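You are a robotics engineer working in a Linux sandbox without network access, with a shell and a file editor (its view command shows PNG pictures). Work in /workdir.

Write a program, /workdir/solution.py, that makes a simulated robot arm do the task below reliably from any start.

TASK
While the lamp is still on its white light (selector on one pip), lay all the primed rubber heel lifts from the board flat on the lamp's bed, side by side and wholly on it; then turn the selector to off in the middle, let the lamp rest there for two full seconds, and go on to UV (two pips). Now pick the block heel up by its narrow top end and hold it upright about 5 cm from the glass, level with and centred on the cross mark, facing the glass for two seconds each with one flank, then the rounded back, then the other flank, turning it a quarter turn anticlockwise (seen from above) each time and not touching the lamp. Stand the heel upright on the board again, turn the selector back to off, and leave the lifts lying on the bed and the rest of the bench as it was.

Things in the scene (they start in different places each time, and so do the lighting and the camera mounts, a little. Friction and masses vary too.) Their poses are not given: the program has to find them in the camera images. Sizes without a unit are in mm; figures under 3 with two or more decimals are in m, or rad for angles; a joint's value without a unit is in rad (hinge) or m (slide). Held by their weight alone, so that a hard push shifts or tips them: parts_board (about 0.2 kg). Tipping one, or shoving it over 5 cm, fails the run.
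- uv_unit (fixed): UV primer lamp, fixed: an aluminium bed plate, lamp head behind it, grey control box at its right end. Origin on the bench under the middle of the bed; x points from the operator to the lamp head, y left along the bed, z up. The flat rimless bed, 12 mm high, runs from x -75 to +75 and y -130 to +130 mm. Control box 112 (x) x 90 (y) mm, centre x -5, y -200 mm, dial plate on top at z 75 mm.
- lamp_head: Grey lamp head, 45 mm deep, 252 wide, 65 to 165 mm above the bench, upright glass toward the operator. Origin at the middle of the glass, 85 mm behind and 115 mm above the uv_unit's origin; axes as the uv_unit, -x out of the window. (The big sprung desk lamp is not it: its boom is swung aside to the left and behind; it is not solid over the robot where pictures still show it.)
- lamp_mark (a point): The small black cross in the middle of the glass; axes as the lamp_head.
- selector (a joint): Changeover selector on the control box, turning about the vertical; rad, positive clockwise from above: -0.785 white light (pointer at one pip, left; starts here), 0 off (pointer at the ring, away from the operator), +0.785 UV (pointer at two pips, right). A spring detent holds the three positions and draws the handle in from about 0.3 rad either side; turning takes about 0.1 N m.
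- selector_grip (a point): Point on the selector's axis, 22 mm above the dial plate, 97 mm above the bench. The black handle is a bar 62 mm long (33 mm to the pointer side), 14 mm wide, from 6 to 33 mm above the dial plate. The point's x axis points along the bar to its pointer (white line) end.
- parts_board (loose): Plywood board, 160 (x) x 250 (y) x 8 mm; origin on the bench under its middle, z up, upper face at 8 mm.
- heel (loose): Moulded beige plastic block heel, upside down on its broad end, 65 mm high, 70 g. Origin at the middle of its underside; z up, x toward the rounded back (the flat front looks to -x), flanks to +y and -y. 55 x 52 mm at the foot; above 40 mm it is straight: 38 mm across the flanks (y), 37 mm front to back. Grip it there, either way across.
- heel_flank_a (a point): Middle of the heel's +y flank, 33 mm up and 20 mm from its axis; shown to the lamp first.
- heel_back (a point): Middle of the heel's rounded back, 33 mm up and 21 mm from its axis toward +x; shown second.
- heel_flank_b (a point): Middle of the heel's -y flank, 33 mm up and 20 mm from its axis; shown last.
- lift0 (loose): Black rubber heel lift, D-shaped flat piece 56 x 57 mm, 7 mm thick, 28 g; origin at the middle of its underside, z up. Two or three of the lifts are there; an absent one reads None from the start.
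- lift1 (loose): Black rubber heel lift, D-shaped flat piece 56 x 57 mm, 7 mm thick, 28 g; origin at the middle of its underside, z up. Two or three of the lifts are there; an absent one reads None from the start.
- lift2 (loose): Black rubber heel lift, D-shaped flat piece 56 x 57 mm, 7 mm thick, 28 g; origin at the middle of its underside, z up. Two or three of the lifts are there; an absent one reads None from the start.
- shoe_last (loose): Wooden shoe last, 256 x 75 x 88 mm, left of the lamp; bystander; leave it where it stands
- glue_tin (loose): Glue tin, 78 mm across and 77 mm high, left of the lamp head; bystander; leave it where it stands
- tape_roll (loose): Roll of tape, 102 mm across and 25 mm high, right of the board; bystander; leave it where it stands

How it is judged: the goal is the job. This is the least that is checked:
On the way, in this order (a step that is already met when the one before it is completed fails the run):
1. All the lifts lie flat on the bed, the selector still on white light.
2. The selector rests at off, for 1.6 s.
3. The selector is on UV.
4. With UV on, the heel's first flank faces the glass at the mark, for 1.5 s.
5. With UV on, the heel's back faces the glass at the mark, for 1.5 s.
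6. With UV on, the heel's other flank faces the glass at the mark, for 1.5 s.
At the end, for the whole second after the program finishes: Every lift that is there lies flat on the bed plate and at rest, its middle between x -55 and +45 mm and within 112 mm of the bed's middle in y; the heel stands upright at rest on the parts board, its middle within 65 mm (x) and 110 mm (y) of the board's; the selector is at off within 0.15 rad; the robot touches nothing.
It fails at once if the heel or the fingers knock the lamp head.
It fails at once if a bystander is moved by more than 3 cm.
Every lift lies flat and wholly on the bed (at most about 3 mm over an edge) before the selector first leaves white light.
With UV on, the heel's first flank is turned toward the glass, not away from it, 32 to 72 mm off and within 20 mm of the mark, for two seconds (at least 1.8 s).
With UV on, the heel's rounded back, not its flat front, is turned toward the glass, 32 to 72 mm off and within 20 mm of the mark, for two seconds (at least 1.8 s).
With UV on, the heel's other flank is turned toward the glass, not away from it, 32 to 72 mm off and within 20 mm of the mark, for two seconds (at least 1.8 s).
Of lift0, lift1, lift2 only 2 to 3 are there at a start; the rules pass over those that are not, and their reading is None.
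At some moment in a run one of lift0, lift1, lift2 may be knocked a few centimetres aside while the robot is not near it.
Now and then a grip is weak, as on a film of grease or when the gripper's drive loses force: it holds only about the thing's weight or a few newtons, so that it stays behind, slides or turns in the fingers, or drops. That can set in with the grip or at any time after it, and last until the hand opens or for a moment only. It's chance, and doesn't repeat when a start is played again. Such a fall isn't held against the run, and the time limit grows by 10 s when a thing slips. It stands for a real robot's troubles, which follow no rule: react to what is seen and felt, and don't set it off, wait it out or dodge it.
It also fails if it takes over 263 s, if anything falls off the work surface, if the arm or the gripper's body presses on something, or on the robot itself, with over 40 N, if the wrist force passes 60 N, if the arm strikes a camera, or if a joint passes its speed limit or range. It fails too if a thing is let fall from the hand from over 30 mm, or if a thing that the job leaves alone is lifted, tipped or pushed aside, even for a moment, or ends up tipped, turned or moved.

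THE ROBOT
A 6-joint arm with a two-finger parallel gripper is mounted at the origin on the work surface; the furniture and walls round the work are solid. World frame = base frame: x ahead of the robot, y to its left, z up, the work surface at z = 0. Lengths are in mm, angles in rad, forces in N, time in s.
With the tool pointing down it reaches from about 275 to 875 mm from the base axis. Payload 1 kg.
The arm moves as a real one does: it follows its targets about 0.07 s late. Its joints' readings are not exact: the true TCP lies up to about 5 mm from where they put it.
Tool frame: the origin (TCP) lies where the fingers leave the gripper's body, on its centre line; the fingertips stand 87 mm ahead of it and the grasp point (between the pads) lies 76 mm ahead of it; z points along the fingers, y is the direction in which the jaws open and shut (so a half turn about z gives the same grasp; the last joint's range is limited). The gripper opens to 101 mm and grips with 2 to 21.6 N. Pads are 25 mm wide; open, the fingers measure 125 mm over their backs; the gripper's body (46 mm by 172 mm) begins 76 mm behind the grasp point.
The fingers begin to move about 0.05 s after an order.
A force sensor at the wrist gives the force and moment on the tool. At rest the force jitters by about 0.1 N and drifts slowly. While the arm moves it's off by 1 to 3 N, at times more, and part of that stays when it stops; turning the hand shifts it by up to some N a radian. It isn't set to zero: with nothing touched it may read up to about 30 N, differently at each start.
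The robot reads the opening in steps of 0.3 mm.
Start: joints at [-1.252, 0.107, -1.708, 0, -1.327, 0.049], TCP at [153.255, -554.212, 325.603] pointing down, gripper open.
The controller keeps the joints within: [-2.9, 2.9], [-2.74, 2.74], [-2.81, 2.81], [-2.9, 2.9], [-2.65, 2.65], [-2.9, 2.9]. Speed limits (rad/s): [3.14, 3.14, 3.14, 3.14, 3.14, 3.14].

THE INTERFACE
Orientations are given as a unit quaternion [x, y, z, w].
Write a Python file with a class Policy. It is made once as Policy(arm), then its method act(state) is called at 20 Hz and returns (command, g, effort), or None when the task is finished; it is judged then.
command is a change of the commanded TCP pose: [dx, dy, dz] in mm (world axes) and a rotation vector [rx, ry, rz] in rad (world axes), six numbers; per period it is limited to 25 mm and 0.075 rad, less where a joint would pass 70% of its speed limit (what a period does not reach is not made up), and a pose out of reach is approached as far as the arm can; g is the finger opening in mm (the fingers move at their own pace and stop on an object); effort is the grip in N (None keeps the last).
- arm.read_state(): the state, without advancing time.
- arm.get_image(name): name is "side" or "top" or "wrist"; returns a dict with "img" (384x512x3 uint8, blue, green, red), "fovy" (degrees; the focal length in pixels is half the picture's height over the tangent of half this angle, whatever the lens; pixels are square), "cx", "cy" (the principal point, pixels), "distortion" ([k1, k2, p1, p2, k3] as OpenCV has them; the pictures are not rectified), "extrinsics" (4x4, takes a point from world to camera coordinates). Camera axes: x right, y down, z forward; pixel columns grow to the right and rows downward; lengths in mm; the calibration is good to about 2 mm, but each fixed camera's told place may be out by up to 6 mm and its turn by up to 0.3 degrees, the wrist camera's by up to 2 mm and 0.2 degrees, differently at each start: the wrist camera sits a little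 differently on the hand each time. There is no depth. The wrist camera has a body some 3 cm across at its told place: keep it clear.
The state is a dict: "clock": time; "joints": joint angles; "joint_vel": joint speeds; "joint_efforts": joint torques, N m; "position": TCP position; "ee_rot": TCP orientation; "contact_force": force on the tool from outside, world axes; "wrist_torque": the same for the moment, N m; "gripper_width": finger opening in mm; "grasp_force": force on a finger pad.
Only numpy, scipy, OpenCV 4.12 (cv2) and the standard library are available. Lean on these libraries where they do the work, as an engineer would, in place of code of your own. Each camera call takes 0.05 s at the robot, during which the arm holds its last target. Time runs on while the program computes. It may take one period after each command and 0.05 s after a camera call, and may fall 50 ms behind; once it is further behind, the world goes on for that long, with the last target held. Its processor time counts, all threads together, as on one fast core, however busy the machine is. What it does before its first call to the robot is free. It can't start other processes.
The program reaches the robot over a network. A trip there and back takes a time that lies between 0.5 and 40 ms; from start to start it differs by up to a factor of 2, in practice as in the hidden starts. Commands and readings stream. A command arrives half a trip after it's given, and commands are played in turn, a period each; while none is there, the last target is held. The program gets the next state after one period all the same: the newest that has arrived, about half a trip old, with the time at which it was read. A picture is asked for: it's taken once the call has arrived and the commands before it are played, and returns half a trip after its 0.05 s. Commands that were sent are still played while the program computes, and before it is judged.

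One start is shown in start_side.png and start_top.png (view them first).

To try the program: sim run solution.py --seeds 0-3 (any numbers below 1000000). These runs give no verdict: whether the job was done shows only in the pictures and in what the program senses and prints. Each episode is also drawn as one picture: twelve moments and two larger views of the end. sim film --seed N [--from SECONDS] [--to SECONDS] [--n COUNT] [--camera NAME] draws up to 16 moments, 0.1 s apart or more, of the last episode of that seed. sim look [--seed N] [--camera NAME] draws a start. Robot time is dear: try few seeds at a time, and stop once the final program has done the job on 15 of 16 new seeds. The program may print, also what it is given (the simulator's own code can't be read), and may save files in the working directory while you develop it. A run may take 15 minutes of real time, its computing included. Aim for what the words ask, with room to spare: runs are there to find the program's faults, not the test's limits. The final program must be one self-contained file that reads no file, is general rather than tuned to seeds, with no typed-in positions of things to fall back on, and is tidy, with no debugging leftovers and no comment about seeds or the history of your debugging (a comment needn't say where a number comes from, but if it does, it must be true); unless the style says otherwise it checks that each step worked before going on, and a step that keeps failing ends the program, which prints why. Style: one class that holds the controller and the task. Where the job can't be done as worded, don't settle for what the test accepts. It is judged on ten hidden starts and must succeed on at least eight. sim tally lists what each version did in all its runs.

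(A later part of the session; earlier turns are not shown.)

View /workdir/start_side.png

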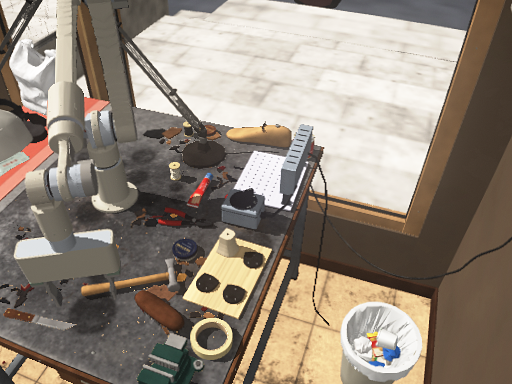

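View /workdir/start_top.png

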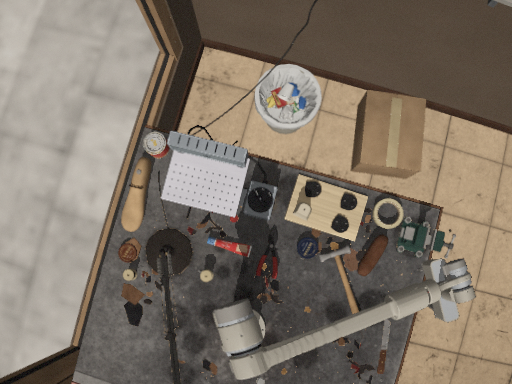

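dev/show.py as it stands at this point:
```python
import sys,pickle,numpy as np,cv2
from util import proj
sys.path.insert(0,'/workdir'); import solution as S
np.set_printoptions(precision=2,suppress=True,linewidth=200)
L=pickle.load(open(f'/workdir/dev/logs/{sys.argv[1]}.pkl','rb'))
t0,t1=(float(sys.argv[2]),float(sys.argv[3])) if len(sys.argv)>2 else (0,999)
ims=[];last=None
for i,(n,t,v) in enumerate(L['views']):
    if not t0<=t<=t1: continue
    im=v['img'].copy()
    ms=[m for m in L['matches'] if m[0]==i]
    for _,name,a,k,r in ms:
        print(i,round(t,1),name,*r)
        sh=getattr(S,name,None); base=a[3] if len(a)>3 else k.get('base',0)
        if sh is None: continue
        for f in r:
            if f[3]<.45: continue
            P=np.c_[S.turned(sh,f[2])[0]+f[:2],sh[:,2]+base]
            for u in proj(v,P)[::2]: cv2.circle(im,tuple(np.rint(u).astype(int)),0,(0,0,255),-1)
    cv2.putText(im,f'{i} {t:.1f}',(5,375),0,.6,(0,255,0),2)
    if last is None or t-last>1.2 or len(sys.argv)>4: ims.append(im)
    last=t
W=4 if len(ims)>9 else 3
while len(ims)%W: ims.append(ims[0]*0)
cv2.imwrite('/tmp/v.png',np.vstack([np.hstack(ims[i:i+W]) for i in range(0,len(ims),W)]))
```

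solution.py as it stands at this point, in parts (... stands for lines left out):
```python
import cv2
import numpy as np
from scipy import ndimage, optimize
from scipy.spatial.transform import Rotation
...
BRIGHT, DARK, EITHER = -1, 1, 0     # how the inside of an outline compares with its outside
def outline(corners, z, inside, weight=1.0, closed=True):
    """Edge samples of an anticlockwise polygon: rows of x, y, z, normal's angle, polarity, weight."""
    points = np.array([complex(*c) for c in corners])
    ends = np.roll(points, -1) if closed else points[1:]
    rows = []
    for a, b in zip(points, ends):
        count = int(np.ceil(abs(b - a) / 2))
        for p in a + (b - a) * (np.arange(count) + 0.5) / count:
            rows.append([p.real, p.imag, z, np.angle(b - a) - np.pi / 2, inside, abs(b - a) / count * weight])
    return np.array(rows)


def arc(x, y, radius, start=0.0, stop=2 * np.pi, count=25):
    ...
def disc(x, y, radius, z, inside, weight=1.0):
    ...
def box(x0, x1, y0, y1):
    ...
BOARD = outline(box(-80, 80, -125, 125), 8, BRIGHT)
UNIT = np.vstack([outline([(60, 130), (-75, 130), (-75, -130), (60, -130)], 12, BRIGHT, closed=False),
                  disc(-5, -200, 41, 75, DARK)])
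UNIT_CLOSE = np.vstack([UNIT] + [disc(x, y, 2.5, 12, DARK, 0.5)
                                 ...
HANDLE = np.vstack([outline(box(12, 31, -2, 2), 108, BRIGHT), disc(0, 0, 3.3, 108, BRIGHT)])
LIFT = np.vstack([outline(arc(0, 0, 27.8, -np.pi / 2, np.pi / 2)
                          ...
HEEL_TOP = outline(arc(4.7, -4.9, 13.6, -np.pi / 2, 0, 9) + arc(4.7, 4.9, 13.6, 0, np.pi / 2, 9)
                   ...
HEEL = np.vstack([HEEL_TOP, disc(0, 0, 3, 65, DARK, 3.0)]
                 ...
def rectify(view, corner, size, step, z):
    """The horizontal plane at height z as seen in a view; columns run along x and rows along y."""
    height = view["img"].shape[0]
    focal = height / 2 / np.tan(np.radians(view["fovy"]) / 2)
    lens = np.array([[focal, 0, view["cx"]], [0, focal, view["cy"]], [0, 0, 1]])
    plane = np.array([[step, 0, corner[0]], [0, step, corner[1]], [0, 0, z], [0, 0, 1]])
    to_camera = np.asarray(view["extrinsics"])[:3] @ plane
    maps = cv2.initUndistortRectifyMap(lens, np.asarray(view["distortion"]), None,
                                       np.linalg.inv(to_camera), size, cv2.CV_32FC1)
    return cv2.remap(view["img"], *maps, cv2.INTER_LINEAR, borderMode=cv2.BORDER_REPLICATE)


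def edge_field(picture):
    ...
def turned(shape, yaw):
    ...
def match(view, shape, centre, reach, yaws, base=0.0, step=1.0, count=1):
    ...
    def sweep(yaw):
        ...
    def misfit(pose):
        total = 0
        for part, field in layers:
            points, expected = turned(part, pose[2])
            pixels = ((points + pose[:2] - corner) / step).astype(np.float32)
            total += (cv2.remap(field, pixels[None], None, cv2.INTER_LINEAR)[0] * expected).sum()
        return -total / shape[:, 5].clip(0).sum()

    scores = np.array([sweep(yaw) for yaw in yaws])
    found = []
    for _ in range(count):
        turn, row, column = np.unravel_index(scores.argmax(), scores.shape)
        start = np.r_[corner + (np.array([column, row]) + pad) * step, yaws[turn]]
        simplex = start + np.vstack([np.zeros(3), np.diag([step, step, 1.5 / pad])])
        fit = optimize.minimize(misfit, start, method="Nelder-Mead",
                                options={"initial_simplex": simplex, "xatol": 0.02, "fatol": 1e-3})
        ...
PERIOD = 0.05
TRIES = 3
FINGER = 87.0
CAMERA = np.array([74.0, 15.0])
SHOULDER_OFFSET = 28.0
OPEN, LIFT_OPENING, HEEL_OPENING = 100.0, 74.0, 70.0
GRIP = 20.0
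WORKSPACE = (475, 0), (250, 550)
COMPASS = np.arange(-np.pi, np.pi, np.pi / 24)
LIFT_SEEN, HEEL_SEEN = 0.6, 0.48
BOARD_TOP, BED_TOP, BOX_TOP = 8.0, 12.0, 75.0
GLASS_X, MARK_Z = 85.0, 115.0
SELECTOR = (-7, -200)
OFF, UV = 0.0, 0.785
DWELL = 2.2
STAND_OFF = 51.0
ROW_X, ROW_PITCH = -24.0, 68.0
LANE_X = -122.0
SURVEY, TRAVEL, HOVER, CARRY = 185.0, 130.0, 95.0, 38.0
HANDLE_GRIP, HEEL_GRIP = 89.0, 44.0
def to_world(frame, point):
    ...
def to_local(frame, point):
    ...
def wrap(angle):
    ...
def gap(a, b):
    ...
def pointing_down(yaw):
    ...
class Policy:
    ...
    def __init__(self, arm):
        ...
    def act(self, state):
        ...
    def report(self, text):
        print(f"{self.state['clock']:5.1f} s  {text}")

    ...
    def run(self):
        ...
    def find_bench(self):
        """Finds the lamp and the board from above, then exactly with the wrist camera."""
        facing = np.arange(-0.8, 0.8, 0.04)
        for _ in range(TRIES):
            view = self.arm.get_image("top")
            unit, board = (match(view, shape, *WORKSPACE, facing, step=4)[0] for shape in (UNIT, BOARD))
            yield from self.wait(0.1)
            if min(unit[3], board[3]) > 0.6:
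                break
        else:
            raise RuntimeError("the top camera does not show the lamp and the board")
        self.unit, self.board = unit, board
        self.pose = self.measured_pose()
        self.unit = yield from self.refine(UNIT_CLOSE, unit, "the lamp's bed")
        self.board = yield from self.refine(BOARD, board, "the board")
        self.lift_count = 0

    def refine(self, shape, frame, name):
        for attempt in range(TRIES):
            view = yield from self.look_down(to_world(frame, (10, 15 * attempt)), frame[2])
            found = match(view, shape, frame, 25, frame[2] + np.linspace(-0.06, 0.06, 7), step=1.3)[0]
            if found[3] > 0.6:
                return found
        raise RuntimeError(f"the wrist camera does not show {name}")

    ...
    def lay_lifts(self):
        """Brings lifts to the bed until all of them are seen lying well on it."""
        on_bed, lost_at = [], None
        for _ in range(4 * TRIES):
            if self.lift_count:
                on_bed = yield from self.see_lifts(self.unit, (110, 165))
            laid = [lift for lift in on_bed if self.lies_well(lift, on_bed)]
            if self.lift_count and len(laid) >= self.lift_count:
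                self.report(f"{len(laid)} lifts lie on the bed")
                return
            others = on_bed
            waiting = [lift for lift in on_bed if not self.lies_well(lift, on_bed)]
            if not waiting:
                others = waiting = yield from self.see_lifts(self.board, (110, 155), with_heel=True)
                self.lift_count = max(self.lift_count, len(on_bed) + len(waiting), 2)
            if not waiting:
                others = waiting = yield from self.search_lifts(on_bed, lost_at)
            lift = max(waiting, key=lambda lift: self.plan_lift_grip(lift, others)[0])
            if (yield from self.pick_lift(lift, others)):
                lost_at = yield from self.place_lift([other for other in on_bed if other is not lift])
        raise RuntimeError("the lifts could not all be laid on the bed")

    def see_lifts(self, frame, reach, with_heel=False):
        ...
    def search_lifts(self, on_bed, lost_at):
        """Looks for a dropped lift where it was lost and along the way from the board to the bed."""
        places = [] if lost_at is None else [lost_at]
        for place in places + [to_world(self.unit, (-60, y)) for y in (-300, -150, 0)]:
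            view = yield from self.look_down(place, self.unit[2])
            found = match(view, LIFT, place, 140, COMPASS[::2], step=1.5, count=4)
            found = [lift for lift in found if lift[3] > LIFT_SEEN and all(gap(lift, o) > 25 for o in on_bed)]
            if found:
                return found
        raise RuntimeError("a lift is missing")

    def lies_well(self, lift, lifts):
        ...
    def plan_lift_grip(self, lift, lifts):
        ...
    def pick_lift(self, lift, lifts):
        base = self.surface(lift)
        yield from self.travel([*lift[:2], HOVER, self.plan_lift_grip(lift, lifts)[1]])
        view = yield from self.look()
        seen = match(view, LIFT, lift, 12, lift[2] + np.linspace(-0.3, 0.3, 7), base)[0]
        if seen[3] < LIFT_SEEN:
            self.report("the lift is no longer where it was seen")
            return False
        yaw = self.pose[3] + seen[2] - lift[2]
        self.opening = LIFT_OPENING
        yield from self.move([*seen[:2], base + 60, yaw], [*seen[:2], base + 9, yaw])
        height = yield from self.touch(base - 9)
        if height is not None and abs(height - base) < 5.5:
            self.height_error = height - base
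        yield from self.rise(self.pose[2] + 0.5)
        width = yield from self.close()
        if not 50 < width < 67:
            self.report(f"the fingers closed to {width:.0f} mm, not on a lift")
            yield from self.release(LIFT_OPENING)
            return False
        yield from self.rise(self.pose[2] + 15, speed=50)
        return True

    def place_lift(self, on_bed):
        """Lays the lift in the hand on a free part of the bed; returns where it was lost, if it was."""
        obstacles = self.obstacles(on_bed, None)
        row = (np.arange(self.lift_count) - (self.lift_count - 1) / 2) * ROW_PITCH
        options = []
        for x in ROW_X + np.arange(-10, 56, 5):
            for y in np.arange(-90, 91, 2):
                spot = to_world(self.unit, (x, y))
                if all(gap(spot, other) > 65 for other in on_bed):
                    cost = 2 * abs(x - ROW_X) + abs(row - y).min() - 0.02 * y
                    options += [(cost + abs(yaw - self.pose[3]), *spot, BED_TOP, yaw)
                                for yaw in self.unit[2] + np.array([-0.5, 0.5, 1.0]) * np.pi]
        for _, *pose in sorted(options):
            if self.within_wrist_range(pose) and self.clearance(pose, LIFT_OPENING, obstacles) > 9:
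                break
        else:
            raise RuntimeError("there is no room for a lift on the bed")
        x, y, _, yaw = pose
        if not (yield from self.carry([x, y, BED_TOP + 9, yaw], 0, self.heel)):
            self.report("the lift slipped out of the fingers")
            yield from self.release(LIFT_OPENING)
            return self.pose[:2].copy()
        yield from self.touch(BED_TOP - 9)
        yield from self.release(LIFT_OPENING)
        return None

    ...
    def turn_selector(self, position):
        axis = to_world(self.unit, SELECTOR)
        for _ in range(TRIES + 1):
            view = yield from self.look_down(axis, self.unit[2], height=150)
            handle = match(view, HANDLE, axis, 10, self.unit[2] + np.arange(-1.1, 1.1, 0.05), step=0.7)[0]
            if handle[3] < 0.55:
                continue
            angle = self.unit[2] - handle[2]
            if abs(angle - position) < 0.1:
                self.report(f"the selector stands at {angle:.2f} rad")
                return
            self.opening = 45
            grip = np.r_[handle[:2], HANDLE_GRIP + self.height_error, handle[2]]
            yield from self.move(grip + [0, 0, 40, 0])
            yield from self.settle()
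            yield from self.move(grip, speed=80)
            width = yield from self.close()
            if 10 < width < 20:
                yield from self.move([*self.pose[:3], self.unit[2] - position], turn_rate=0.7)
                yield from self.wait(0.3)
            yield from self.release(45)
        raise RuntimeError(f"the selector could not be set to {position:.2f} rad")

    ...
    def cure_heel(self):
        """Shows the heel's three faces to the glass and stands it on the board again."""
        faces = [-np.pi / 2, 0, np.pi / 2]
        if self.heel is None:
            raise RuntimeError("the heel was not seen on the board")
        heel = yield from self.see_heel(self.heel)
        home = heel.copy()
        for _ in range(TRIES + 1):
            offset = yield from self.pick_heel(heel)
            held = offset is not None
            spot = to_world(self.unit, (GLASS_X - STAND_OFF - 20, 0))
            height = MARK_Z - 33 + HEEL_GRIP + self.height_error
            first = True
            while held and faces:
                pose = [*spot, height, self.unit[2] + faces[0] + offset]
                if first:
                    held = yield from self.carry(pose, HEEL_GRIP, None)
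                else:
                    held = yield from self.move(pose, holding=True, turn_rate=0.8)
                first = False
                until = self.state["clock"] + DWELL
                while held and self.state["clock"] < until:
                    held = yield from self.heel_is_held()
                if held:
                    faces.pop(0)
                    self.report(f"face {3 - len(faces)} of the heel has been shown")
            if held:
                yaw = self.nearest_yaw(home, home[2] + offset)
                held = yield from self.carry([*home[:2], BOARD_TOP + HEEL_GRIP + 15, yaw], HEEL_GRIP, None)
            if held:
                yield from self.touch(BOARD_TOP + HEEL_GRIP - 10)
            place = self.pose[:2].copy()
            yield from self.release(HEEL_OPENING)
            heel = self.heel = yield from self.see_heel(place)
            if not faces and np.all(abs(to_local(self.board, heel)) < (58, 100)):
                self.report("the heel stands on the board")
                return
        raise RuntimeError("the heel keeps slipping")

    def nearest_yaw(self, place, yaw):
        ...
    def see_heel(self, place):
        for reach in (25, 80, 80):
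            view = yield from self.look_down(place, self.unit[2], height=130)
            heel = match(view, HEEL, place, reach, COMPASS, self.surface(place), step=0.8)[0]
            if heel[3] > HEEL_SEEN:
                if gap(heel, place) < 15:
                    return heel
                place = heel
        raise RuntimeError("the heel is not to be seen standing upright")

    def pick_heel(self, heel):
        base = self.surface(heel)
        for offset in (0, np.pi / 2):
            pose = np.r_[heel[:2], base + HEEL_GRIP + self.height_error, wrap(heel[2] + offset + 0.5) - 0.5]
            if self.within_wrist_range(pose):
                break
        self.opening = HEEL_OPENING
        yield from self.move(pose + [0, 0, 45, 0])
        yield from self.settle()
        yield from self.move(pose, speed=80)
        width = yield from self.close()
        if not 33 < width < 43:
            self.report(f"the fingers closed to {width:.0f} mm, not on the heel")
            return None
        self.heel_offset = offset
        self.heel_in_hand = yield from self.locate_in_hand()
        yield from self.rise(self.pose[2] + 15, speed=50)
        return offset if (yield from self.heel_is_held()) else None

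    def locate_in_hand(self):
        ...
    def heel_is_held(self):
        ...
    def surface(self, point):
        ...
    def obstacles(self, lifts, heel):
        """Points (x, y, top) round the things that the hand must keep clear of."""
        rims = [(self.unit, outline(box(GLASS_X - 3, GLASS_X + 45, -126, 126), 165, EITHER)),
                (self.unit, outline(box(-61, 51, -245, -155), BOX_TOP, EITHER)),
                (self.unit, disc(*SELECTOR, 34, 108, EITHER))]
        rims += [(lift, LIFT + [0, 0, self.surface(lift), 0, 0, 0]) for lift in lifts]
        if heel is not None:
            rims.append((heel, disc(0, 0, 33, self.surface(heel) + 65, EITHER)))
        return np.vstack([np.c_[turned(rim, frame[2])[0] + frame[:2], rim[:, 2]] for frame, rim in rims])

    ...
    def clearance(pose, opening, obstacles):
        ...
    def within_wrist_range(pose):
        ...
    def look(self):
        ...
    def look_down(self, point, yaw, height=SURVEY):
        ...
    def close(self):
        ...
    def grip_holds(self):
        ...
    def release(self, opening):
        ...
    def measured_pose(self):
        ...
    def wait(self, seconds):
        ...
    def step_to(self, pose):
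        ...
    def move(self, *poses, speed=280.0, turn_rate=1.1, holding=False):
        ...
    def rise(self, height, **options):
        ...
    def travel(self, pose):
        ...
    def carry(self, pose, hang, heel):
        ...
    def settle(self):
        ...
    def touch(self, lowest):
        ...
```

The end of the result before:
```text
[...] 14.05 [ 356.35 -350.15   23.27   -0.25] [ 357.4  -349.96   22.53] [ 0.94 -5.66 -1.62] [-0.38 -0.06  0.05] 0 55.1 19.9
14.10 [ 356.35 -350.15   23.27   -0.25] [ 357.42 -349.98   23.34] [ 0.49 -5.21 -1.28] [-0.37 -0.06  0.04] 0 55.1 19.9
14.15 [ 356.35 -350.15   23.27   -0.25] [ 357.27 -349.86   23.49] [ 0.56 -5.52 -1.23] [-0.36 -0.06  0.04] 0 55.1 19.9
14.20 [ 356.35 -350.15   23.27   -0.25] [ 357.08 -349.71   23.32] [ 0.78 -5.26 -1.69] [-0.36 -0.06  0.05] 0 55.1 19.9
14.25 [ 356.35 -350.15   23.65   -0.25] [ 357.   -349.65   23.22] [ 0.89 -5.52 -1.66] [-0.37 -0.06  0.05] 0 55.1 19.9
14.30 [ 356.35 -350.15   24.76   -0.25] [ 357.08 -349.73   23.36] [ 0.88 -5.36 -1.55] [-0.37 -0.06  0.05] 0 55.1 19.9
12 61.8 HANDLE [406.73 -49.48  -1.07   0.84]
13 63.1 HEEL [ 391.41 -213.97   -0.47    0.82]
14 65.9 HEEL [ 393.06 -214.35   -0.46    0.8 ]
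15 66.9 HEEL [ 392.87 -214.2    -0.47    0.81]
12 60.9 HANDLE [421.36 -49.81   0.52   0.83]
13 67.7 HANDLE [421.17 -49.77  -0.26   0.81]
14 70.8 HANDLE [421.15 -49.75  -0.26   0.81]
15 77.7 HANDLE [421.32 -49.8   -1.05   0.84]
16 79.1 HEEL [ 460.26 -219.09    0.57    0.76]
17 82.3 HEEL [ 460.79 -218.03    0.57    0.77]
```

```bash
cd /workdir; cat > solution.py <<'E'
"""Lays the heel lifts on the UV lamp's bed, works the selector and shows the heel's faces to the glass.

Things are found by matching their outlines in camera pictures: roughly from the top camera, then
exactly from the wrist camera. Heights are found by touch. Lengths are in mm and angles in rad.
A planar frame is (x, y, yaw); a hand pose is (x, y, fingertip height, yaw) with the tool pointing down.
"""
import cv2
import numpy as np
from scipy import ndimage, optimize
from scipy.spatial.transform import Rotation

cv2.setNumThreads(1)

# The robot
PERIOD = 0.05
FINGER = 87.0                           # from the TCP to the fingertips
CAMERA = np.array([74.0, 15.0])         # the wrist camera, ahead of and left of the hand's axis
SHOULDER_OFFSET = 28.0                  # sideways offset of the arm's plane from the base axis
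WRIST_RANGE = 2.72                      # the part of the last joint's range that is used
WORKSPACE = (475, 0), (250, 550)        # middle and half size of the area searched ahead of the robot
GRIP = 20.0
OPEN, LIFT_OPENING, HEEL_OPENING, HANDLE_OPENING = 100.0, 74.0, 70.0, 45.0

# The things; places are in the lamp's frame
BOARD_TOP, BED_TOP, BOX_TOP, HANDLE_TOP, HEAD_TOP = 8.0, 12.0, 75.0, 108.0, 165.0
GLASS_X, MARK_Z = 85.0, 115.0
SELECTOR = (-7.0, -200.0)
OFF, UV = 0.0, 0.785
HEEL_HEIGHT, FACE_HEIGHT, FACE_RADIUS = 65.0, 33.0, 20.0
FACES = [("first flank", -np.pi / 2), ("back", 0.0), ("other flank", np.pi / 2)]    # with the heel's yaw

# The plan
TRIES = 3
DWELL = 2.2
STAND_OFF = 50.0
ROW_X, ROW_PITCH = -21.0, 68.0          # the row of lifts on the bed
LANE = [(-122, -290), (-122, -110)]     # the way round the front of the control box
SURVEY, TRAVEL, HOVER = 190.0, 130.0, 95.0      # fingertip heights of the empty hand
CARRY = 38.0                            # height of a carried thing's underside
HANDLE_GRIP, HEEL_GRIP = 89.0, 44.0     # fingertip heights above the bench and above the heel's foot
SEEN, HEEL_SEEN = 0.58, 0.5             # least scores of a match
COMPASS = np.arange(-np.pi, np.pi, np.pi / 24)


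# ---- Outlines

BRIGHT, DARK, EITHER = -1, 1, 0         # how the inside of an outline compares with its outside


def outline(corners, z, inside=EITHER, weight=1.0, closed=True):
    """Edge samples of an anticlockwise polygon: rows of x, y, z, normal's angle, polarity, weight."""
    points = np.array([complex(*corner) for corner in corners])
    ends = np.roll(points, -1) if closed else points[1:]
    rows = []
    for a, b in zip(points, ends):
        count = int(np.ceil(abs(b - a) / 2))
        for p in a + (b - a) * (np.arange(count) + 0.5) / count:
            rows.append([p.real, p.imag, z, np.angle(b - a) - np.pi / 2, inside, abs(b - a) / count * weight])
    return np.array(rows)


def arc(x, y, radius, start, stop, count):
    return [(x + radius * np.cos(a), y + radius * np.sin(a)) for a in np.linspace(start, stop, count)]


def disc(x, y, radius, z, inside=EITHER, weight=1.0):
    return outline(arc(x, y, radius, 0, 2 * np.pi, int(9 + radius)), z, inside, weight, closed=False)


def box(x0, x1, y0, y1):
    return [(x0, y0), (x1, y0), (x1, y1), (x0, y1)]


BOARD = outline(box(-80, 80, -125, 125), BOARD_TOP, BRIGHT)
UNIT = np.vstack([outline([(60, 130), (-75, 130), (-75, -130), (60, -130)], BED_TOP, BRIGHT, closed=False),
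                  disc(*SELECTOR, 41, BOX_TOP, DARK)])
UNIT_WITH_HOLES = np.vstack([UNIT] + [disc(x, y, 2.5, BED_TOP, DARK, 0.5)
                                      for x in np.arange(-54.5, 50, 26) for y in range(-110, 111, 22)])
HANDLE = np.vstack([outline(box(12, 31, -2, 2), HANDLE_TOP, BRIGHT), disc(0, 0, 3.3, HANDLE_TOP, BRIGHT)])
LIFT_RIM = outline(arc(0, 0, 27.8, -np.pi / 2, np.pi / 2, 25)
                   + [(-22.5, 26), (-26.5, 13), (-28, 0), (-26.5, -13), (-22.5, -26)], 7, DARK)
LIFT = np.vstack([LIFT_RIM] + [disc(x, y, 2.4, 7, BRIGHT, 0.6) for x, y in [(14, 12), (14, -12), (-16, 0)]])
HEEL_RIM = outline(arc(4.7, -4.9, 13.6, -np.pi / 2, 0, 9) + arc(4.7, 4.9, 13.6, 0, np.pi / 2, 9)
                   + [(-16.4, 18.5), (-16.4, -18.5)], HEEL_HEIGHT)
HEEL_RIM[abs(HEEL_RIM[:, :2]).min(1) > 9, 5] *= 2       # only the corners tell the back from the front
# The heel's top: its rim, its hole, and no edge where the front corners would be if they were round.
HEEL = np.vstack([HEEL_RIM, disc(0, 0, 3, HEEL_HEIGHT, DARK, 3.0)]
                 + [outline(arc(-3, 4 * side, 14, 2.0 * side, 2.7 * side, 4), HEEL_HEIGHT, weight=-3.0, closed=False)
                    for side in (1, -1)])


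# ---- Geometry

def to_world(frame, points):
    points = np.asarray(points, float)
    p = (points[..., 0] + 1j * points[..., 1]) * np.exp(1j * frame[2]) + complex(*frame[:2])
    return np.stack([p.real, p.imag], -1)


def to_local(frame, points):
    points = np.asarray(points, float)
    p = (points[..., 0] + 1j * points[..., 1] - complex(*frame[:2])) * np.exp(-1j * frame[2])
    return np.stack([p.real, p.imag], -1)


def hand_frame(pose):
    return pose[0], pose[1], pose[3]


def gap(a, b):
    return np.hypot(a[0] - b[0], a[1] - b[1])


def wrap(angle):
    return (angle + np.pi) % (2 * np.pi) - np.pi


def neutral_yaw(place):
    """The hand's yaw at which the last joint is in the middle of its range."""
    return np.arctan2(place[1], place[0]) + SHOULDER_OFFSET / np.hypot(place[0], place[1])


def wrist_reaches(pose):
    return abs(pose[3] - neutral_yaw(pose)) < WRIST_RANGE


def clearance(pose, opening, obstacles):
    """Least horizontal distance from the fingers, the gripper's body and the camera to points (x, y, top)."""
    points = to_local(hand_frame(pose), obstacles)
    parts = [((0, 0), (13, opening / 2 + 12), 0), ((0, 0), (23, 86), FINGER), ((55, 15), (38, 18), 125)]
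    least = np.inf
    for middle, half_size, underside in parts:
        excess = abs(points[obstacles[:, 2] > pose[2] + underside - 8] - middle) - half_size
        distances = np.linalg.norm(np.maximum(excess, 0), axis=1) + np.minimum(excess.max(1), 0)
        least = distances.min(initial=least)
    return least


# ---- Matching outlines in pictures

def rectify(view, corner, size, step, z):
    """The horizontal plane at height z as seen in a view; columns run along x and rows along y."""
    focal = view["img"].shape[0] / 2 / np.tan(np.radians(view["fovy"]) / 2)
    lens = np.array([[focal, 0, view["cx"]], [0, focal, view["cy"]], [0, 0, 1]])
    plane = np.array([[step, 0, corner[0]], [0, step, corner[1]], [0, 0, z], [0, 0, 1]])
    to_camera = np.asarray(view["extrinsics"])[:3] @ plane
    maps = cv2.initUndistortRectifyMap(lens, np.asarray(view["distortion"]), None,
                                       np.linalg.inv(to_camera), size, cv2.CV_32FC1)
    return cv2.remap(view["img"], *maps, cv2.INTER_LINEAR, borderMode=cv2.BORDER_REPLICATE)


def edge_field(picture):
    """Edge directions with and without polarity, taken on log intensity so that shade hardly dims them."""
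    level = cv2.GaussianBlur(np.log(picture.astype(np.float32) + 10), None, 0.8)
    slope = cv2.Sobel(level, -1, 1, 0, scale=0.125) + 1j * cv2.Sobel(level, -1, 0, 1, scale=0.125)
    grey = slope.mean(2)
    signed = grey / np.sqrt(cv2.dilate(abs(grey) ** 2, None) + 0.04 ** 2)
    unsigned = (slope ** 2).sum(2) / (cv2.dilate((abs(slope) ** 2).sum(2), None) + 0.025 ** 2)
    return np.dstack([signed.real, signed.imag, unsigned.real, unsigned.imag]).astype(np.float32)


def expected_field(shape, yaw):
    """What edge_field should give at each sample of a shape that is turned by yaw."""
    normal = np.exp(1j * (shape[:, 3] + yaw))
    signed = normal * shape[:, 4] * shape[:, 5]
    unsigned = normal ** 2 * (shape[:, 4] == EITHER) * shape[:, 5]
    return np.c_[signed.real, signed.imag, unsigned.real, unsigned.imag]


def match(view, shape, centre, reach, yaws, base=0.0, step=1.0, count=1):
    """The best placings (x, y, yaw, score) of a shape that stands at height base within reach of centre."""
    pad = int(np.hypot(shape[:, 0], shape[:, 1]).max() / step) + 3
    half = np.ceil(np.broadcast_to(reach, 2) / step).astype(int) + pad
    corner = np.asarray(centre[:2]) - half * step
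    layers = [(shape[shape[:, 2] == z], edge_field(rectify(view, corner, tuple(2 * half + 1), step, base + z)))
              for z in np.unique(shape[:, 2])]

    def sweep(yaw):
        total = 0
        for part, field in layers:
            kernel = np.zeros((2 * pad + 1, 2 * pad + 1, 4), np.float32)
            columns, rows = (np.rint(to_world((0, 0, yaw), part) / step).astype(int) + pad).T
            np.add.at(kernel, (rows, columns), expected_field(part, yaw))
            total = total + cv2.matchTemplate(field, kernel, cv2.TM_CCORR)
        return total

    def misfit(frame):
        total = 0
        for part, field in layers:
            pixels = ((to_world(frame, part) - corner) / step).astype(np.float32)
            total += (cv2.remap(field, pixels[None], None, cv2.INTER_LINEAR)[0] * expected_field(part, frame[2])).sum()
        return -total / shape[:, 5].clip(0).sum()

    scores = np.array([sweep(yaw) for yaw in yaws])
    rows, columns = np.ogrid[:scores.shape[1], :scores.shape[2]]
    found = []
    for _ in range(count):
        turn, row, column = np.unravel_index(scores.argmax(), scores.shape)
        start = np.r_[corner + (np.array([column, row]) + pad) * step, yaws[turn]]
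        simplex = start + np.vstack([np.zeros(3), np.diag([step, step, 1.5 / pad])])
        fit = optimize.minimize(misfit, start, method="Nelder-Mead",
                                options={"initial_simplex": simplex, "xatol": 0.02, "fatol": 1e-3})
        found.append(np.r_[fit.x, -fit.fun])
        scores[:, np.hypot(rows - row, columns - column) < 0.7 * pad] = -np.inf
    return found


class Policy:
    """The controller and the task, written as generators that yield one command a period."""

    def __init__(self, arm):
        self.arm = arm
        self.state = None
        self.pose = None                # the commanded hand pose
        self.opening = OPEN
        self.least_width = 0.0          # a narrower opening means that the thing in the hand has slipped
        self.height_error = 0.0         # height of the board as felt, less its true height
        self.unit = self.unit_from_top = self.board = self.heel = None
        self.lift_count = 0
        self.on_bed = []
        self.heel_in_hand = None
        self.script = self.run()

    def act(self, state):
        self.state = state
        try:
            return next(self.script), self.opening, GRIP
        except StopIteration:
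            self.report("finished")
        except RuntimeError as reason:
            self.report(f"giving up: {reason}")
        return None

    def report(self, text):
        print(f"{self.state['clock']:5.1f} s  {text}")

    # ---- The task

    def run(self):
        yield from self.find_things()
        yield from self.lay_lifts()
        if not (yield from self.turn_selector(OFF, unless=self.lift_was_knocked)):
            yield from self.lay_lifts()
            yield from self.turn_selector(OFF)
        yield from self.wait(DWELL)
        yield from self.turn_selector(UV)
        yield from self.cure_heel()
        yield from self.turn_selector(OFF)
        yield from self.lay_lifts()     # only looks, unless a lift has been knocked meanwhile

    def find_things(self):
        self.pose = self.measured_pose()
        for _ in range(TRIES):
            view = self.arm.get_image("top")
            unit, board = (match(view, shape, *WORKSPACE, np.arange(-0.8, 0.8, 0.04), step=4)[0]
                           for shape in (UNIT, BOARD))
            yield from self.wait(0.1)
            if min(unit[3], board[3]) > SEEN:
                break
        else:
            raise RuntimeError("the top camera does not show the lamp and the board")
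        self.unit = self.unit_from_top = unit
        self.board = board
        self.unit = yield from self.refine(UNIT_WITH_HOLES, unit, "the lamp's bed")
        self.board = yield from self.refine(BOARD, board, "the board")
        self.heel = yield from self.see_heel(self.board, reach=130)

    def refine(self, shape, frame, name):
        for attempt in range(TRIES):
            view = yield from self.look_down(to_world(frame, (15, 30 * attempt)))
            found = match(view, shape, frame, 25, frame[2] + np.linspace(-0.06, 0.06, 7), step=1.3)[0]
            if found[3] > SEEN:
                return found
        raise RuntimeError(f"the wrist camera does not show {name}")

    # ---- The lifts

    def lay_lifts(self):
        """Brings lifts to the bed until all of them are seen to lie well on it."""
        last_held_at = None
        for _ in range(3 * TRIES + 1):
            if self.lift_count:
                self.on_bed = yield from self.see_lifts(self.unit, (130, 175), BED_TOP)
            around = self.on_bed
            waiting = [lift for lift in around if not self.lies_well(lift)]
            if not waiting and len(around) >= max(self.lift_count, 2):
                self.report(f"{len(around)} lifts lie on the bed")
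                return
            if not waiting:
                around = waiting = yield from self.see_lifts(to_world(self.board, (20, 0)), (150, 175), BOARD_TOP)
                self.lift_count = max(self.lift_count, len(self.on_bed) + len(waiting), 2)
            if not waiting:
                around = waiting = yield from self.search_lifts(last_held_at)
            plans = [self.plan_lift_grip(lift, around) for lift in waiting]
            best = np.argmax([merit + 20 * lift[3] for (merit, _), lift in zip(plans, waiting)])
            if (yield from self.pick_lift(waiting[best], plans[best][1])):
                yield from self.place_lift([lift for lift in self.on_bed if lift is not waiting[best]])
                last_held_at = self.pose[:2]
        raise RuntimeError("the lifts could not all be laid on the bed")

    def see_lifts(self, place, reach, base):
        view = yield from self.look_down(place)
        found = match(view, LIFT, place, reach, COMPASS[::2], base, step=1.5, count=4)
        return [lift for lift in found if lift[3] > SEEN]

    def search_lifts(self, last_held_at):
        """Looks for a missing lift where one was last held, and along the way from the board to the bed."""
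        places = [] if last_held_at is None else [last_held_at]
        for place in places + list(to_world(self.unit, [(-70, -320), (-100, -170), (-80, 0)])):
            found = yield from self.see_lifts(place, 140, 0.0)
            found = [lift for lift in found if all(gap(lift, other) > 20 for other in self.on_bed)]
            if found:
                return found
        raise RuntimeError("a lift is missing")

    def lies_well(self, lift):
        """Whether a lift is wholly on the bed and does not overlap another."""
        def rim(frame):
            return cv2.convexHull(to_world(frame, LIFT_RIM).astype(np.float32))

        x, y = to_local(self.unit, lift)
        overlaps = [cv2.intersectConvexConvex(rim(lift), rim(other))[0] for other in self.on_bed if other is not lift]
        return -42 < x < 38 and abs(y) < 97 and max(overlaps, default=0) < 20

    def lift_was_knocked(self):
        """Whether the top camera shows a lift where none was laid."""
        found = match(self.arm.get_image("top"), LIFT, self.unit_from_top, (120, 160), COMPASS[::3],
                      BED_TOP, step=2.5, count=3)
        places = [to_world(self.unit, to_local(self.unit_from_top, lift)) for lift in found if lift[3] > SEEN]
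        return any(all(gap(place, lift) > 12 for lift in self.on_bed) for place in places)

    def plan_lift_grip(self, lift, lifts):
        """Front to back is the best way to grip a lift, and across the flanks the next best."""
        obstacles = self.obstacles([other for other in lifts if other is not lift], self.heel)
        return self.plan_grip(lift, self.surface(lift), LIFT_OPENING, obstacles,
                              lambda turn: 4 * abs(np.cos(turn)) + 3 * abs(np.sin(2 * turn)))

    def pick_lift(self, lift, yaw):
        base = self.surface(lift)
        yield from self.travel([*lift[:2], HOVER, yaw], LIFT_OPENING)
        view = yield from self.look()
        seen = match(view, LIFT, lift, 12, lift[2] + np.linspace(-0.3, 0.3, 7), base)[0]
        if seen[3] < SEEN:
            self.report("the lift is no longer where it was seen")
            return False
        pose = np.r_[seen[:2], base, yaw + seen[2] - lift[2]]
        level = base > 0 and np.all(self.under_fingers(pose, LIFT_OPENING) == base)
        yield from self.move(pose + [0, 0, 60, 0], pose + [0, 0, 9 if level else 30, 0])
        height = yield from self.touch(base - 12)
        if level and base == BOARD_TOP and abs(height - base) < 5.5:
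            self.height_error = height - base
        width = yield from self.close()
        if not 50 < width < 68:
            self.report(f"the fingers closed to {width:.0f} mm, not on a lift")
            yield from self.release(LIFT_OPENING)
            return False
        self.least_width = 48.0
        yield from self.rise(self.pose[2] + 15, speed=50)
        return True

    def place_lift(self, others):
        pose = self.free_place(others)
        if (yield from self.carry(pose + [0, 0, 9, 0], 0.0, self.heel)):
            yield from self.touch(BED_TOP - 9)
        else:
            self.report("the lift slipped out of the fingers")
        yield from self.release(LIFT_OPENING)

    def free_place(self, others):
        """The hand pose for the next place in the row, filled from the left, or for the nearest free one."""
        obstacles = self.obstacles(others, None)
        row = (np.arange(self.lift_count) - (self.lift_count - 1) / 2) * ROW_PITCH
        options = []
        for x in ROW_X + np.arange(-15, 51, 5):
            for y in np.arange(-90, 91, 2):
                spot = to_world(self.unit, (x, y))
                if all(gap(spot, other) > 64 for other in others):
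                    cost = 2 * abs(x - ROW_X) + abs(row - y).min() - 0.02 * y
                    options += [(cost + abs(yaw - self.pose[3]), *spot, BED_TOP, yaw)
                                for yaw in self.unit[2] + np.array([-0.5, 0.5, 1.0]) * np.pi]
        for _, *pose in sorted(options):
            if wrist_reaches(pose) and clearance(pose, LIFT_OPENING, obstacles) > 9:
                return np.array(pose)
        raise RuntimeError("there is no room for a lift on the bed")

    # ---- The selector

    def turn_selector(self, position, unless=lambda: False):
        """Sets the selector and sees that it stays there; returns False if unless() stopped it beforehand."""
        axis = to_world(self.unit, SELECTOR)
        for _ in range(TRIES + 2):
            view = yield from self.look_down(axis, height=150)
            handle = match(view, HANDLE, axis, 10, self.unit[2] + np.arange(-1.1, 1.1, 0.05), step=0.7)[0]
            if handle[3] < SEEN:
                continue
            angle = self.unit[2] - handle[2]
            if abs(angle - position) < 0.1:
                self.report(f"the selector stands at {angle:.2f} rad")
                return True
            self.opening = HANDLE_OPENING
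            grip = np.r_[handle[:2], HANDLE_GRIP + self.height_error, handle[2]]
            yield from self.move(grip + [0, 0, 40, 0])
            yield from self.settle()
            yield from self.move(grip, speed=80)
            width = yield from self.close()
            if unless():
                self.report("the selector is left as it is: a lift has moved")
                yield from self.release(HANDLE_OPENING)
                return False
            if 10 < width < 20:
                yield from self.move([*grip[:3], self.unit[2] - position], turn_rate=0.7)
                yield from self.wait(0.3)
            yield from self.release(HANDLE_OPENING)
        raise RuntimeError(f"the selector could not be set to {position:.2f} rad")

    # ---- The heel

    def cure_heel(self):
        """Shows the heel's faces to the glass; after a slip the heel goes back to the board for a fresh grip."""
        faces = list(FACES)
        place = self.heel
        for _ in range(2 * TRIES + 2):
            self.heel = yield from self.see_heel(place)
            if not self.over_board(self.heel):
                yield from self.fetch_heel()
            elif faces:
                yield from self.show_heel(faces)
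            else:
                self.report("the heel stands on the board")
                return
            place = self.pose[:2]
            yield from self.release(HEEL_OPENING)
        raise RuntimeError("the heel keeps slipping")

    def see_heel(self, place, reach=25):
        """The heel's frame from straight above, once it is clear which of its sides is the back."""
        for shift in [(0, 0), (0, 0), (-25, 0), (0, 25), (0, -25)]:
            view = yield from self.look_down(np.add(place[:2], shift), height=TRAVEL if reach < 50 else SURVEY)
            base = self.surface(place) + self.height_error
            heel = match(view, HEEL, place, reach, COMPASS, base, step=0.8 if reach < 50 else 1.0)[0]
            rivals = [match(view, HEEL, heel, 2, heel[2] + turn + np.linspace(-0.1, 0.1, 5), base, step=0.8)[0]
                      for turn in np.arange(4) * np.pi / 2]
            heel, second = sorted(rivals, key=lambda rival: -rival[3])[:2]
            if heel[3] < HEEL_SEEN:
                reach = 130
            elif reach < 50 and gap(heel, place) < 15 and heel[3] > second[3] + 0.12:
                return heel
            else:
                place, reach = heel, 25
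        raise RuntimeError("the heel is not to be seen standing upright")

    def show_heel(self, faces):
        """Takes the heel from the board to the glass and back, striking off each face that has been shown."""
        middle = neutral_yaw(self.heel)
        # Only these two grips leave the last joint room for all three faces.
        for offset in (0.0, np.pi / 2):
            grip = np.r_[self.heel[:2], BOARD_TOP + HEEL_GRIP + self.height_error,
                         middle + wrap(self.heel[2] + offset - middle)]
            if wrist_reaches(grip):
                break
        width = yield from self.grip_heel(grip)
        if not 33 < width < 42:
            self.report(f"the fingers closed to {width:.0f} mm, not on the heel")
            return
        self.least_width = width - 0.8      # the heel tapers a little, so the fingers close as it slides
        self.heel_in_hand = self.locate_in_hand(offset)
        yield from self.rise(grip[2] + 15, speed=50)
        held = yield from self.heel_stays(offset, 0.2)
        spot = to_world(self.unit, (GLASS_X - STAND_OFF - FACE_RADIUS, 0))
        height = MARK_Z - FACE_HEIGHT + HEEL_GRIP + self.height_error
        while held and faces:
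            name, turn = faces[0]
            pose = np.r_[spot, height, self.unit[2] + turn + offset]
            if gap(self.pose, spot) > 1:
                held = yield from self.carry(pose, HEEL_GRIP, None)
            else:
                held = yield from self.move(pose, turn_rate=0.9, holding=True)
            held = held and (yield from self.heel_stays(offset, DWELL))
            if held:
                faces.pop(0)
                self.report(f"the heel's {name} has faced the glass")
        if not (held and (yield from self.stand_heel(HEEL_GRIP))):
            self.report("the heel slipped")
            self.least_width = 30.0
            yield from self.wait(0.4)
            yield from self.stand_heel(HEEL_HEIGHT)

    def fetch_heel(self):
        """Takes a dropped heel, which may lean on an edge, back to the board."""
        height = self.surface(self.heel) + HEEL_GRIP + 4 + self.height_error
        _, yaw = self.plan_grip(self.heel, height, HEEL_OPENING, self.obstacles([], None),
                                lambda turn: 6 * abs(np.sin(2 * turn)))
        self.least_width = 30.0
        yield from self.grip_heel(np.r_[self.heel[:2], height, yaw])
        yield from self.rise(height + 15, speed=50)
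        yield from self.stand_heel(HEEL_HEIGHT)

    def grip_heel(self, grip):
        yield from self.travel(grip + [0, 0, 45, 0], HEEL_OPENING)
        yield from self.settle()
        yield from self.move(grip, speed=80)
        return (yield from self.close())

    def stand_heel(self, hang):
        """Lowers the heel, whose foot is at most hang below the fingertips, onto the board; False if it slips."""
        if not self.grip_holds():
            return False
        if not self.over_board(self.pose):
            yaw = np.clip(self.pose[3], *(neutral_yaw(self.board) + np.array([-2.5, 2.5])))
            if not (yield from self.carry(np.r_[self.board[:2], BOARD_TOP + hang + 12, yaw], hang, None)):
                return False
        yield from self.touch(BOARD_TOP + HEEL_GRIP + self.height_error - 5)
        return True

    def locate_in_hand(self, offset):
        """Where the heel's top appears in the hand's frame, and its score; it shifts as the heel slides or tilts."""
        view = self.arm.get_image("wrist")
        yaws = self.pose[3] - offset + np.linspace(-0.15, 0.15, 5)
        heel = match(view, HEEL, self.pose, 12, yaws, self.pose[2] - HEEL_GRIP, step=0.8)[0]
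        return np.r_[to_local(hand_frame(self.pose), heel), heel[3]]

    def heel_stays(self, offset, seconds):
        """Holds still for a time and watches the heel in the hand."""
        until = self.state["clock"] + seconds
        while self.state["clock"] < until:
            yield from self.wait(0.3)
            seen = self.locate_in_hand(offset)
            yield from self.wait(PERIOD)
            if not self.grip_holds() or gap(seen, self.heel_in_hand) > 4.5 or seen[2] < 0.4:
                return False
        return True

    # ---- What is where

    def over_board(self, place):
        return np.all(abs(to_local(self.board, place)) < (60, 105))

    def surface(self, place):
        """Height of what a thing at this place rests on."""
        x, y = to_local(self.unit, place)
        if -75 < x < GLASS_X and abs(y) < 130:
            return BED_TOP
        if -61 < x < 51 and -245 < y < -155:
            return BOX_TOP
        return BOARD_TOP if np.all(abs(to_local(self.board, place)) < (80, 125)) else 0.0

    def under_fingers(self, pose, opening):
        """The heights of the surfaces under the fingertips' corners."""
        corners = [(x, side * (opening / 2 + y)) for x in (-14, 14) for y in (0, 13) for side in (-1, 1)]
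        return np.array([self.surface(corner) for corner in to_world(hand_frame(pose), corners)])

    def obstacles(self, lifts, heel):
        """Points (x, y, top) round the things that the hand must keep clear of."""
        rims = [(self.unit, outline(box(GLASS_X - 3, GLASS_X + 45, -126, 126), HEAD_TOP)),
                (self.unit, outline(box(-61, 51, -245, -155), BOX_TOP)),
                (self.unit, disc(*SELECTOR, 34, HANDLE_TOP))]
        rims += [(lift, LIFT_RIM + [0, 0, self.surface(lift), 0, 0, 0]) for lift in lifts]
        if heel is not None:
            rims.append((heel, disc(0, 0, 33, self.surface(heel) + HEEL_HEIGHT)))
        return np.vstack([np.c_[to_world(frame, rim), rim[:, 2]] for frame, rim in rims])

    def plan_grip(self, thing, height, opening, obstacles, awkwardness):
        """Merit and yaw of the best grip; awkwardness rates the hand's turn relative to the thing."""
        options = []
        for turn in np.arange(-2 * np.pi, 2 * np.pi, np.pi / 18):
            pose = np.r_[thing[:2], height, wrap(thing[2]) + turn]
            if wrist_reaches(pose):
                blocked = np.mean(self.under_fingers(pose, opening) > height)
                merit = (2 * min(clearance(pose, opening, obstacles), 10) - awkwardness(turn)
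                         - 0.7 * abs(pose[3] - self.unit[2]) - 40 * blocked - 10 * (blocked > 0))
                options.append((merit, pose[3]))
        return max(options)

    # ---- Looking

    def look(self):
        yield from self.settle()
        return self.arm.get_image("wrist")

    def look_down(self, place, height=SURVEY):
        """A wrist picture taken from straight above a place."""
        yaw = self.unit[2]
        yield from self.travel([*to_world([*place[:2], yaw], -CAMERA), height, yaw], OPEN)
        return (yield from self.look())

    # ---- The fingers

    def close(self):
        """Closes the fingers and returns the width at which they stop."""
        self.opening = 0.0
        yield from self.wait(0.3)
        for _ in range(20):
            width = self.state["gripper_width"]
            yield from self.wait(0.15)
            if abs(self.state["gripper_width"] - width) < 0.2:
                break
        return self.state["gripper_width"]

    def grip_holds(self):
        return self.state["gripper_width"] > self.least_width

    def release(self, opening):
        self.opening = opening
        for _ in range(30):
            yield from self.wait(PERIOD)
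            if self.state["gripper_width"] > opening - 2:
                break
        yield from self.rise(self.pose[2] + 30)

    # ---- The arm

    def measured_pose(self):
        ahead = Rotation.from_quat(self.state["ee_rot"]).apply([1, 0, 0])
        return np.r_[np.subtract(self.state["position"], [0, 0, FINGER]), np.arctan2(ahead[1], ahead[0])]

    def wait(self, seconds):
        for _ in range(round(seconds / PERIOD)):
            yield np.zeros(6)

    def step_to(self, pose):
        change = pose - self.pose
        self.pose = np.array(pose)
        return np.r_[change[:3], 0, 0, change[3]]

    def move(self, *poses, speed=280.0, turn_rate=1.1, holding=False):
        """Moves smoothly through the poses; when holding, stops and returns False if the thing slips."""
        path = np.vstack([self.pose, *poses])
        legs = np.diff(path, axis=0)
        durations = np.maximum(np.linalg.norm(legs[:, :3], axis=1) / speed, abs(legs[:, 3]) / turn_rate)
        times = np.r_[0, np.cumsum(durations + 1e-3)]
        clock = np.arange(-3, np.ceil(times[-1] / PERIOD) + 4) * PERIOD
        track = np.array([np.interp(clock, times, column) for column in path.T]).T
        for pose in ndimage.convolve1d(track, np.array([1, 2, 3, 4, 3, 2, 1]) / 16, axis=0, mode="nearest"):
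            if holding and not self.grip_holds():
                return False
            yield self.step_to(pose)
        return True

    def rise(self, height, speed=280.0):
        yield from self.move([*self.pose[:2], height, self.pose[3]], speed=speed)

    def travel(self, pose, opening):
        """Takes the empty hand to a pose, above everything on the way, and sets the fingers' opening."""
        if np.allclose(pose, self.pose):
            return
        near_head = any(to_local(self.unit, end)[0] > -5 and self.surface(end) == BED_TOP for end in (self.pose, pose))
        level = SURVEY if near_head else TRAVEL
        if near_head and self.pose[2] < level:
            yield from self.rise(level)
        self.opening = opening
        yield from self.move([*self.pose[:2], max(self.pose[2], level), self.pose[3]],
                             [*pose[:2], max(pose[2], level), pose[3]], pose)

    def carry(self, pose, hang, heel):
        """Carries a thing whose underside is hang below the fingertips; returns False if it slips.

        The way is low and passes in front of the control box, so that a thing that drops lands gently
        and where it can be picked up again.
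        """
        start, goal = to_local(self.unit, self.pose)[1], to_local(self.unit, pose)[1]
        lane = sorted((point for point in LANE if min(start, goal) < point[1] < max(start, goal)),
                      key=lambda point: abs(point[1] - start))
        places = np.array([self.pose[:2], *(to_world(self.unit, point) for point in lane), pose[:2]])
        way = np.r_[0, np.cumsum(np.linalg.norm(np.diff(places, axis=0), axis=1) + 1e-3)]
        path = np.c_[places, np.full(len(places), CARRY + hang), np.interp(way, way[[0, -1]], [self.pose[3], pose[3]])]
        path[[0, -1], 2] = np.maximum(CARRY + hang, [self.pose[2], pose[2]])
        obstacles = self.obstacles([], heel)

        def is_clear(sample):
            in_the_way = obstacles[obstacles[:, 2] > sample[2] - hang - 8]
            return (clearance(sample, LIFT_OPENING, obstacles) > 4
                    and np.all(np.linalg.norm(in_the_way[:, :2] - sample[:2], axis=1) > 38))

        for leg in range(len(path) - 1):
            ends = path[leg:leg + 2]
            while not all(is_clear(sample) for sample in np.linspace(*ends, 20)):
                ends[:, 2] = np.maximum(ends[:, 2], ends[:, 2].min() + 12)
        return ((yield from self.move(path[0], speed=120, holding=True))
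                and (yield from self.move(*path[1:], speed=180, holding=True))
                and (yield from self.move(pose, speed=120, holding=True)))

    def settle(self):
        """Lets the arm come to rest and takes up what is left between its pose and the commanded one."""
        wanted = Rotation.from_euler("xz", [np.pi, self.pose[3]])
        for _ in range(3):
            yield from self.wait(0.25)
            shift = self.pose[:3] - self.measured_pose()[:3]
            turn = (wanted * Rotation.from_quat(self.state["ee_rot"]).inv()).as_rotvec()
            if np.linalg.norm(shift) < 1.5 and np.linalg.norm(turn) < 0.005:
                return
            for _ in range(4):
                yield np.r_[shift, turn] / 4

    def touch(self, lowest):
        """Feels its way down to a contact, or to lowest, stops just above it and returns its height."""
        yield from self.wait(0.25)
        forces = [self.state["contact_force"][2]] * 8
        while self.pose[2] > lowest:
            yield self.step_to(self.pose - [0, 0, 0.5, 0])
            forces.append(self.state["contact_force"][2])
            if forces[-1] - np.median(forces[-10:-4]) > 3.0:
                break
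        height = self.measured_pose()[2]
        yield self.step_to(np.r_[self.pose[:2], height + 0.8, self.pose[3]])
        yield from self.wait(0.4)
        return height
E
cat > dev/mk.sh <<'E'
cd /workdir; cat solution.py dev/wrap.py > dev/run.py; cat solution.py dev/wrap.py dev/inject.py > dev/runi.py
E
cat > dev/inject.py <<'E'


_P2 = Policy
class Policy(_P2):
    """dev only: lets go of things in mid-air to exercise the recovery"""
    def __init__(s, arm):
        super().__init__(arm); s._rng = None; s._open = 0; s._was = False
    def act(s, st):
        r = super().act(st)
        if r is None: return r
        if s._rng is None:
            s._rng = np.random.default_rng(int(_LOG['views'][0][2]['img'].sum()))
            s._plan = {'lift': (int(s._rng.integers(1, 3)), s._rng.uniform(2.2, 5.0)), 'heel': (1, s._rng.uniform(3.0, 20))}
            s._cnt = {'lift': 0, 'heel': 0}; s._at = None; print(s._plan)
        w = st['gripper_width']; holding = r[1] == 0 and st['grasp_force'] > 10 and w > 30
        if holding and not s._was:
            k = 'lift' if w > 48 else 'heel'; s._cnt[k] += 1
            s._at = st['clock'] + s._plan[k][1] if s._cnt[k] == s._plan[k][0] else None; s._w = w
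        if holding: s._was = True
        if r[1] > 0: s._was = False; s._at = None
        if s._at is not None and st['clock'] > s._at:
            s._at = None; s._open = 4; print('INJECT', round(st['clock'], 1), s.pose.round(1), to_local(s.unit, s.pose).round())
        if s._open: s._open -= 1; return r[0], s._w + 3, r[2]
        return r
E
sed -i 's/S.turned(sh,f\[2\])\[0\]+f\[:2\]/S.to_world(f,sh)/' dev/show.py
sh dev/mk.sh; time sim run dev/runi.py --seeds 6-9
```

```text
seed 6: ran (91.09 s, 4.86 s of it while the program computed)
  peaks (forces smoothed over 0.04 s; joint_speed as a share of its limit): {'wrist_N': 5.71, 'joint_speed': 0.44}
  printed:
    tag 314338
    {'lift': (1, 2.617059654709476), 'heel': (1, 4.667363250551)}
    INJECT 17.8 [ 289.5 -123.1   38.    -0.8] [-105. -296.]
     18.2 s  the lift slipped out of the fingers
     65.7 s  the lift is no longer where it was seen
     76.9 s  the lift is no longer where it was seen
     89.5 s  giving up: a lift is missing
seed 7: ran (153.1 s, 6.33 s of it while the program computed)
  peaks (forces smoothed over 0.04 s; joint_speed as a share of its limit): {'wrist_N': 5.12, 'joint_speed': 0.36}
  printed:
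    tag 420807
    {'lift': (2, 3.836253210277463), 'heel': (1, 8.136180384434454)}
     17.3 s  the lift slipped out of the fingers
    INJECT 31.1 [354.1  99.   38.   -1.4] [-105.  -79.]
     31.5 s  the lift slipped out of the fingers
     80.5 s  the fingers closed to 0 mm, not on a lift
     94.7 s  the fingers closed to 0 mm, not on a lift
    108.6 s  the fingers closed to 0 mm, not on a lift
    122.5 s  the fingers closed to 0 mm, not on a lift
    136.4 s  the fingers closed to 0 mm, not on a lift
    150.6 s  the fingers closed to 0 mm, not on a lift
    151.8 s  giving up: the lifts could not all be laid on the bed
seed 8: ran (170.96 s, 5.18 s of it while the program computed)
  peaks (forces smoothed over 0.04 s; joint_speed as a share of its limit): {'wrist_N': 5.99, 'joint_speed': 0.39}
  printed:
    tag 342308
    {'lift': (1, 2.32804202648926), 'heel': (1, 7.783799717319457)}
     17.2 s  the lift slipped out of the fingers
     74.7 s  3 lifts lie on the bed
     83.4 s  the selector stands at -0.00 rad
     93.0 s  the selector stands at 0.79 rad
    INJECT 105.5 [488.8 135.6 125.7  -1.8] [15. -0.]
    105.9 s  the heel slipped
    139.3 s  the heel's first flank has faced the glass
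    144.0 s  the heel's back has faced the glass
    148.6 s  the heel's other flank has faced the glass
    158.8 s  the heel stands on the board
    167.6 s  the selector stands at -0.00 rad
    169.2 s  3 lifts lie on the bed
    169.2 s  finished
seed 9: ran (108.58 s, 5.27 s of it while the program computed)
  peaks (forces smoothed over 0.04 s; joint_speed as a share of its limit): {'wrist_N': 5.86, 'joint_speed': 0.55}
  printed:
    tag 297207
    {'lift': (1, 4.528396269544366), 'heel': (1, 12.465144682100398)}
    INJECT 19.8 [473.6 170.   36.5   1.3] [-21.  34.]
     42.6 s  2 lifts lie on the bed
     47.5 s  the selector is left as it is: a lift has moved
     64.0 s  2 lifts lie on the bed
     72.2 s  the selector stands at 0.00 rad
     81.4 s  the selector stands at 0.78 rad
     94.2 s  the heel's first flank has faced the glass
    INJECT 98.2 [ 4.991e+02  1.275e+02  1.258e+02 -3.000e-01] [15. -0.]
     98.8 s  the heel slipped
    106.7 s  giving up: the heel is not to be seen standing upright
seed 6 drawn, picture: /workdir/pics/film_13_6.png
seed 7 drawn, picture: /workdir/pics/film_13_7.png
seed 8 drawn, picture: /workdir/pics/film_13_8.png
seed 9 drawn, picture: /workdir/pics/film_13_9.png
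4 run

real	4m48.127s
user	0m0.038s
sys	0m0.015s
```

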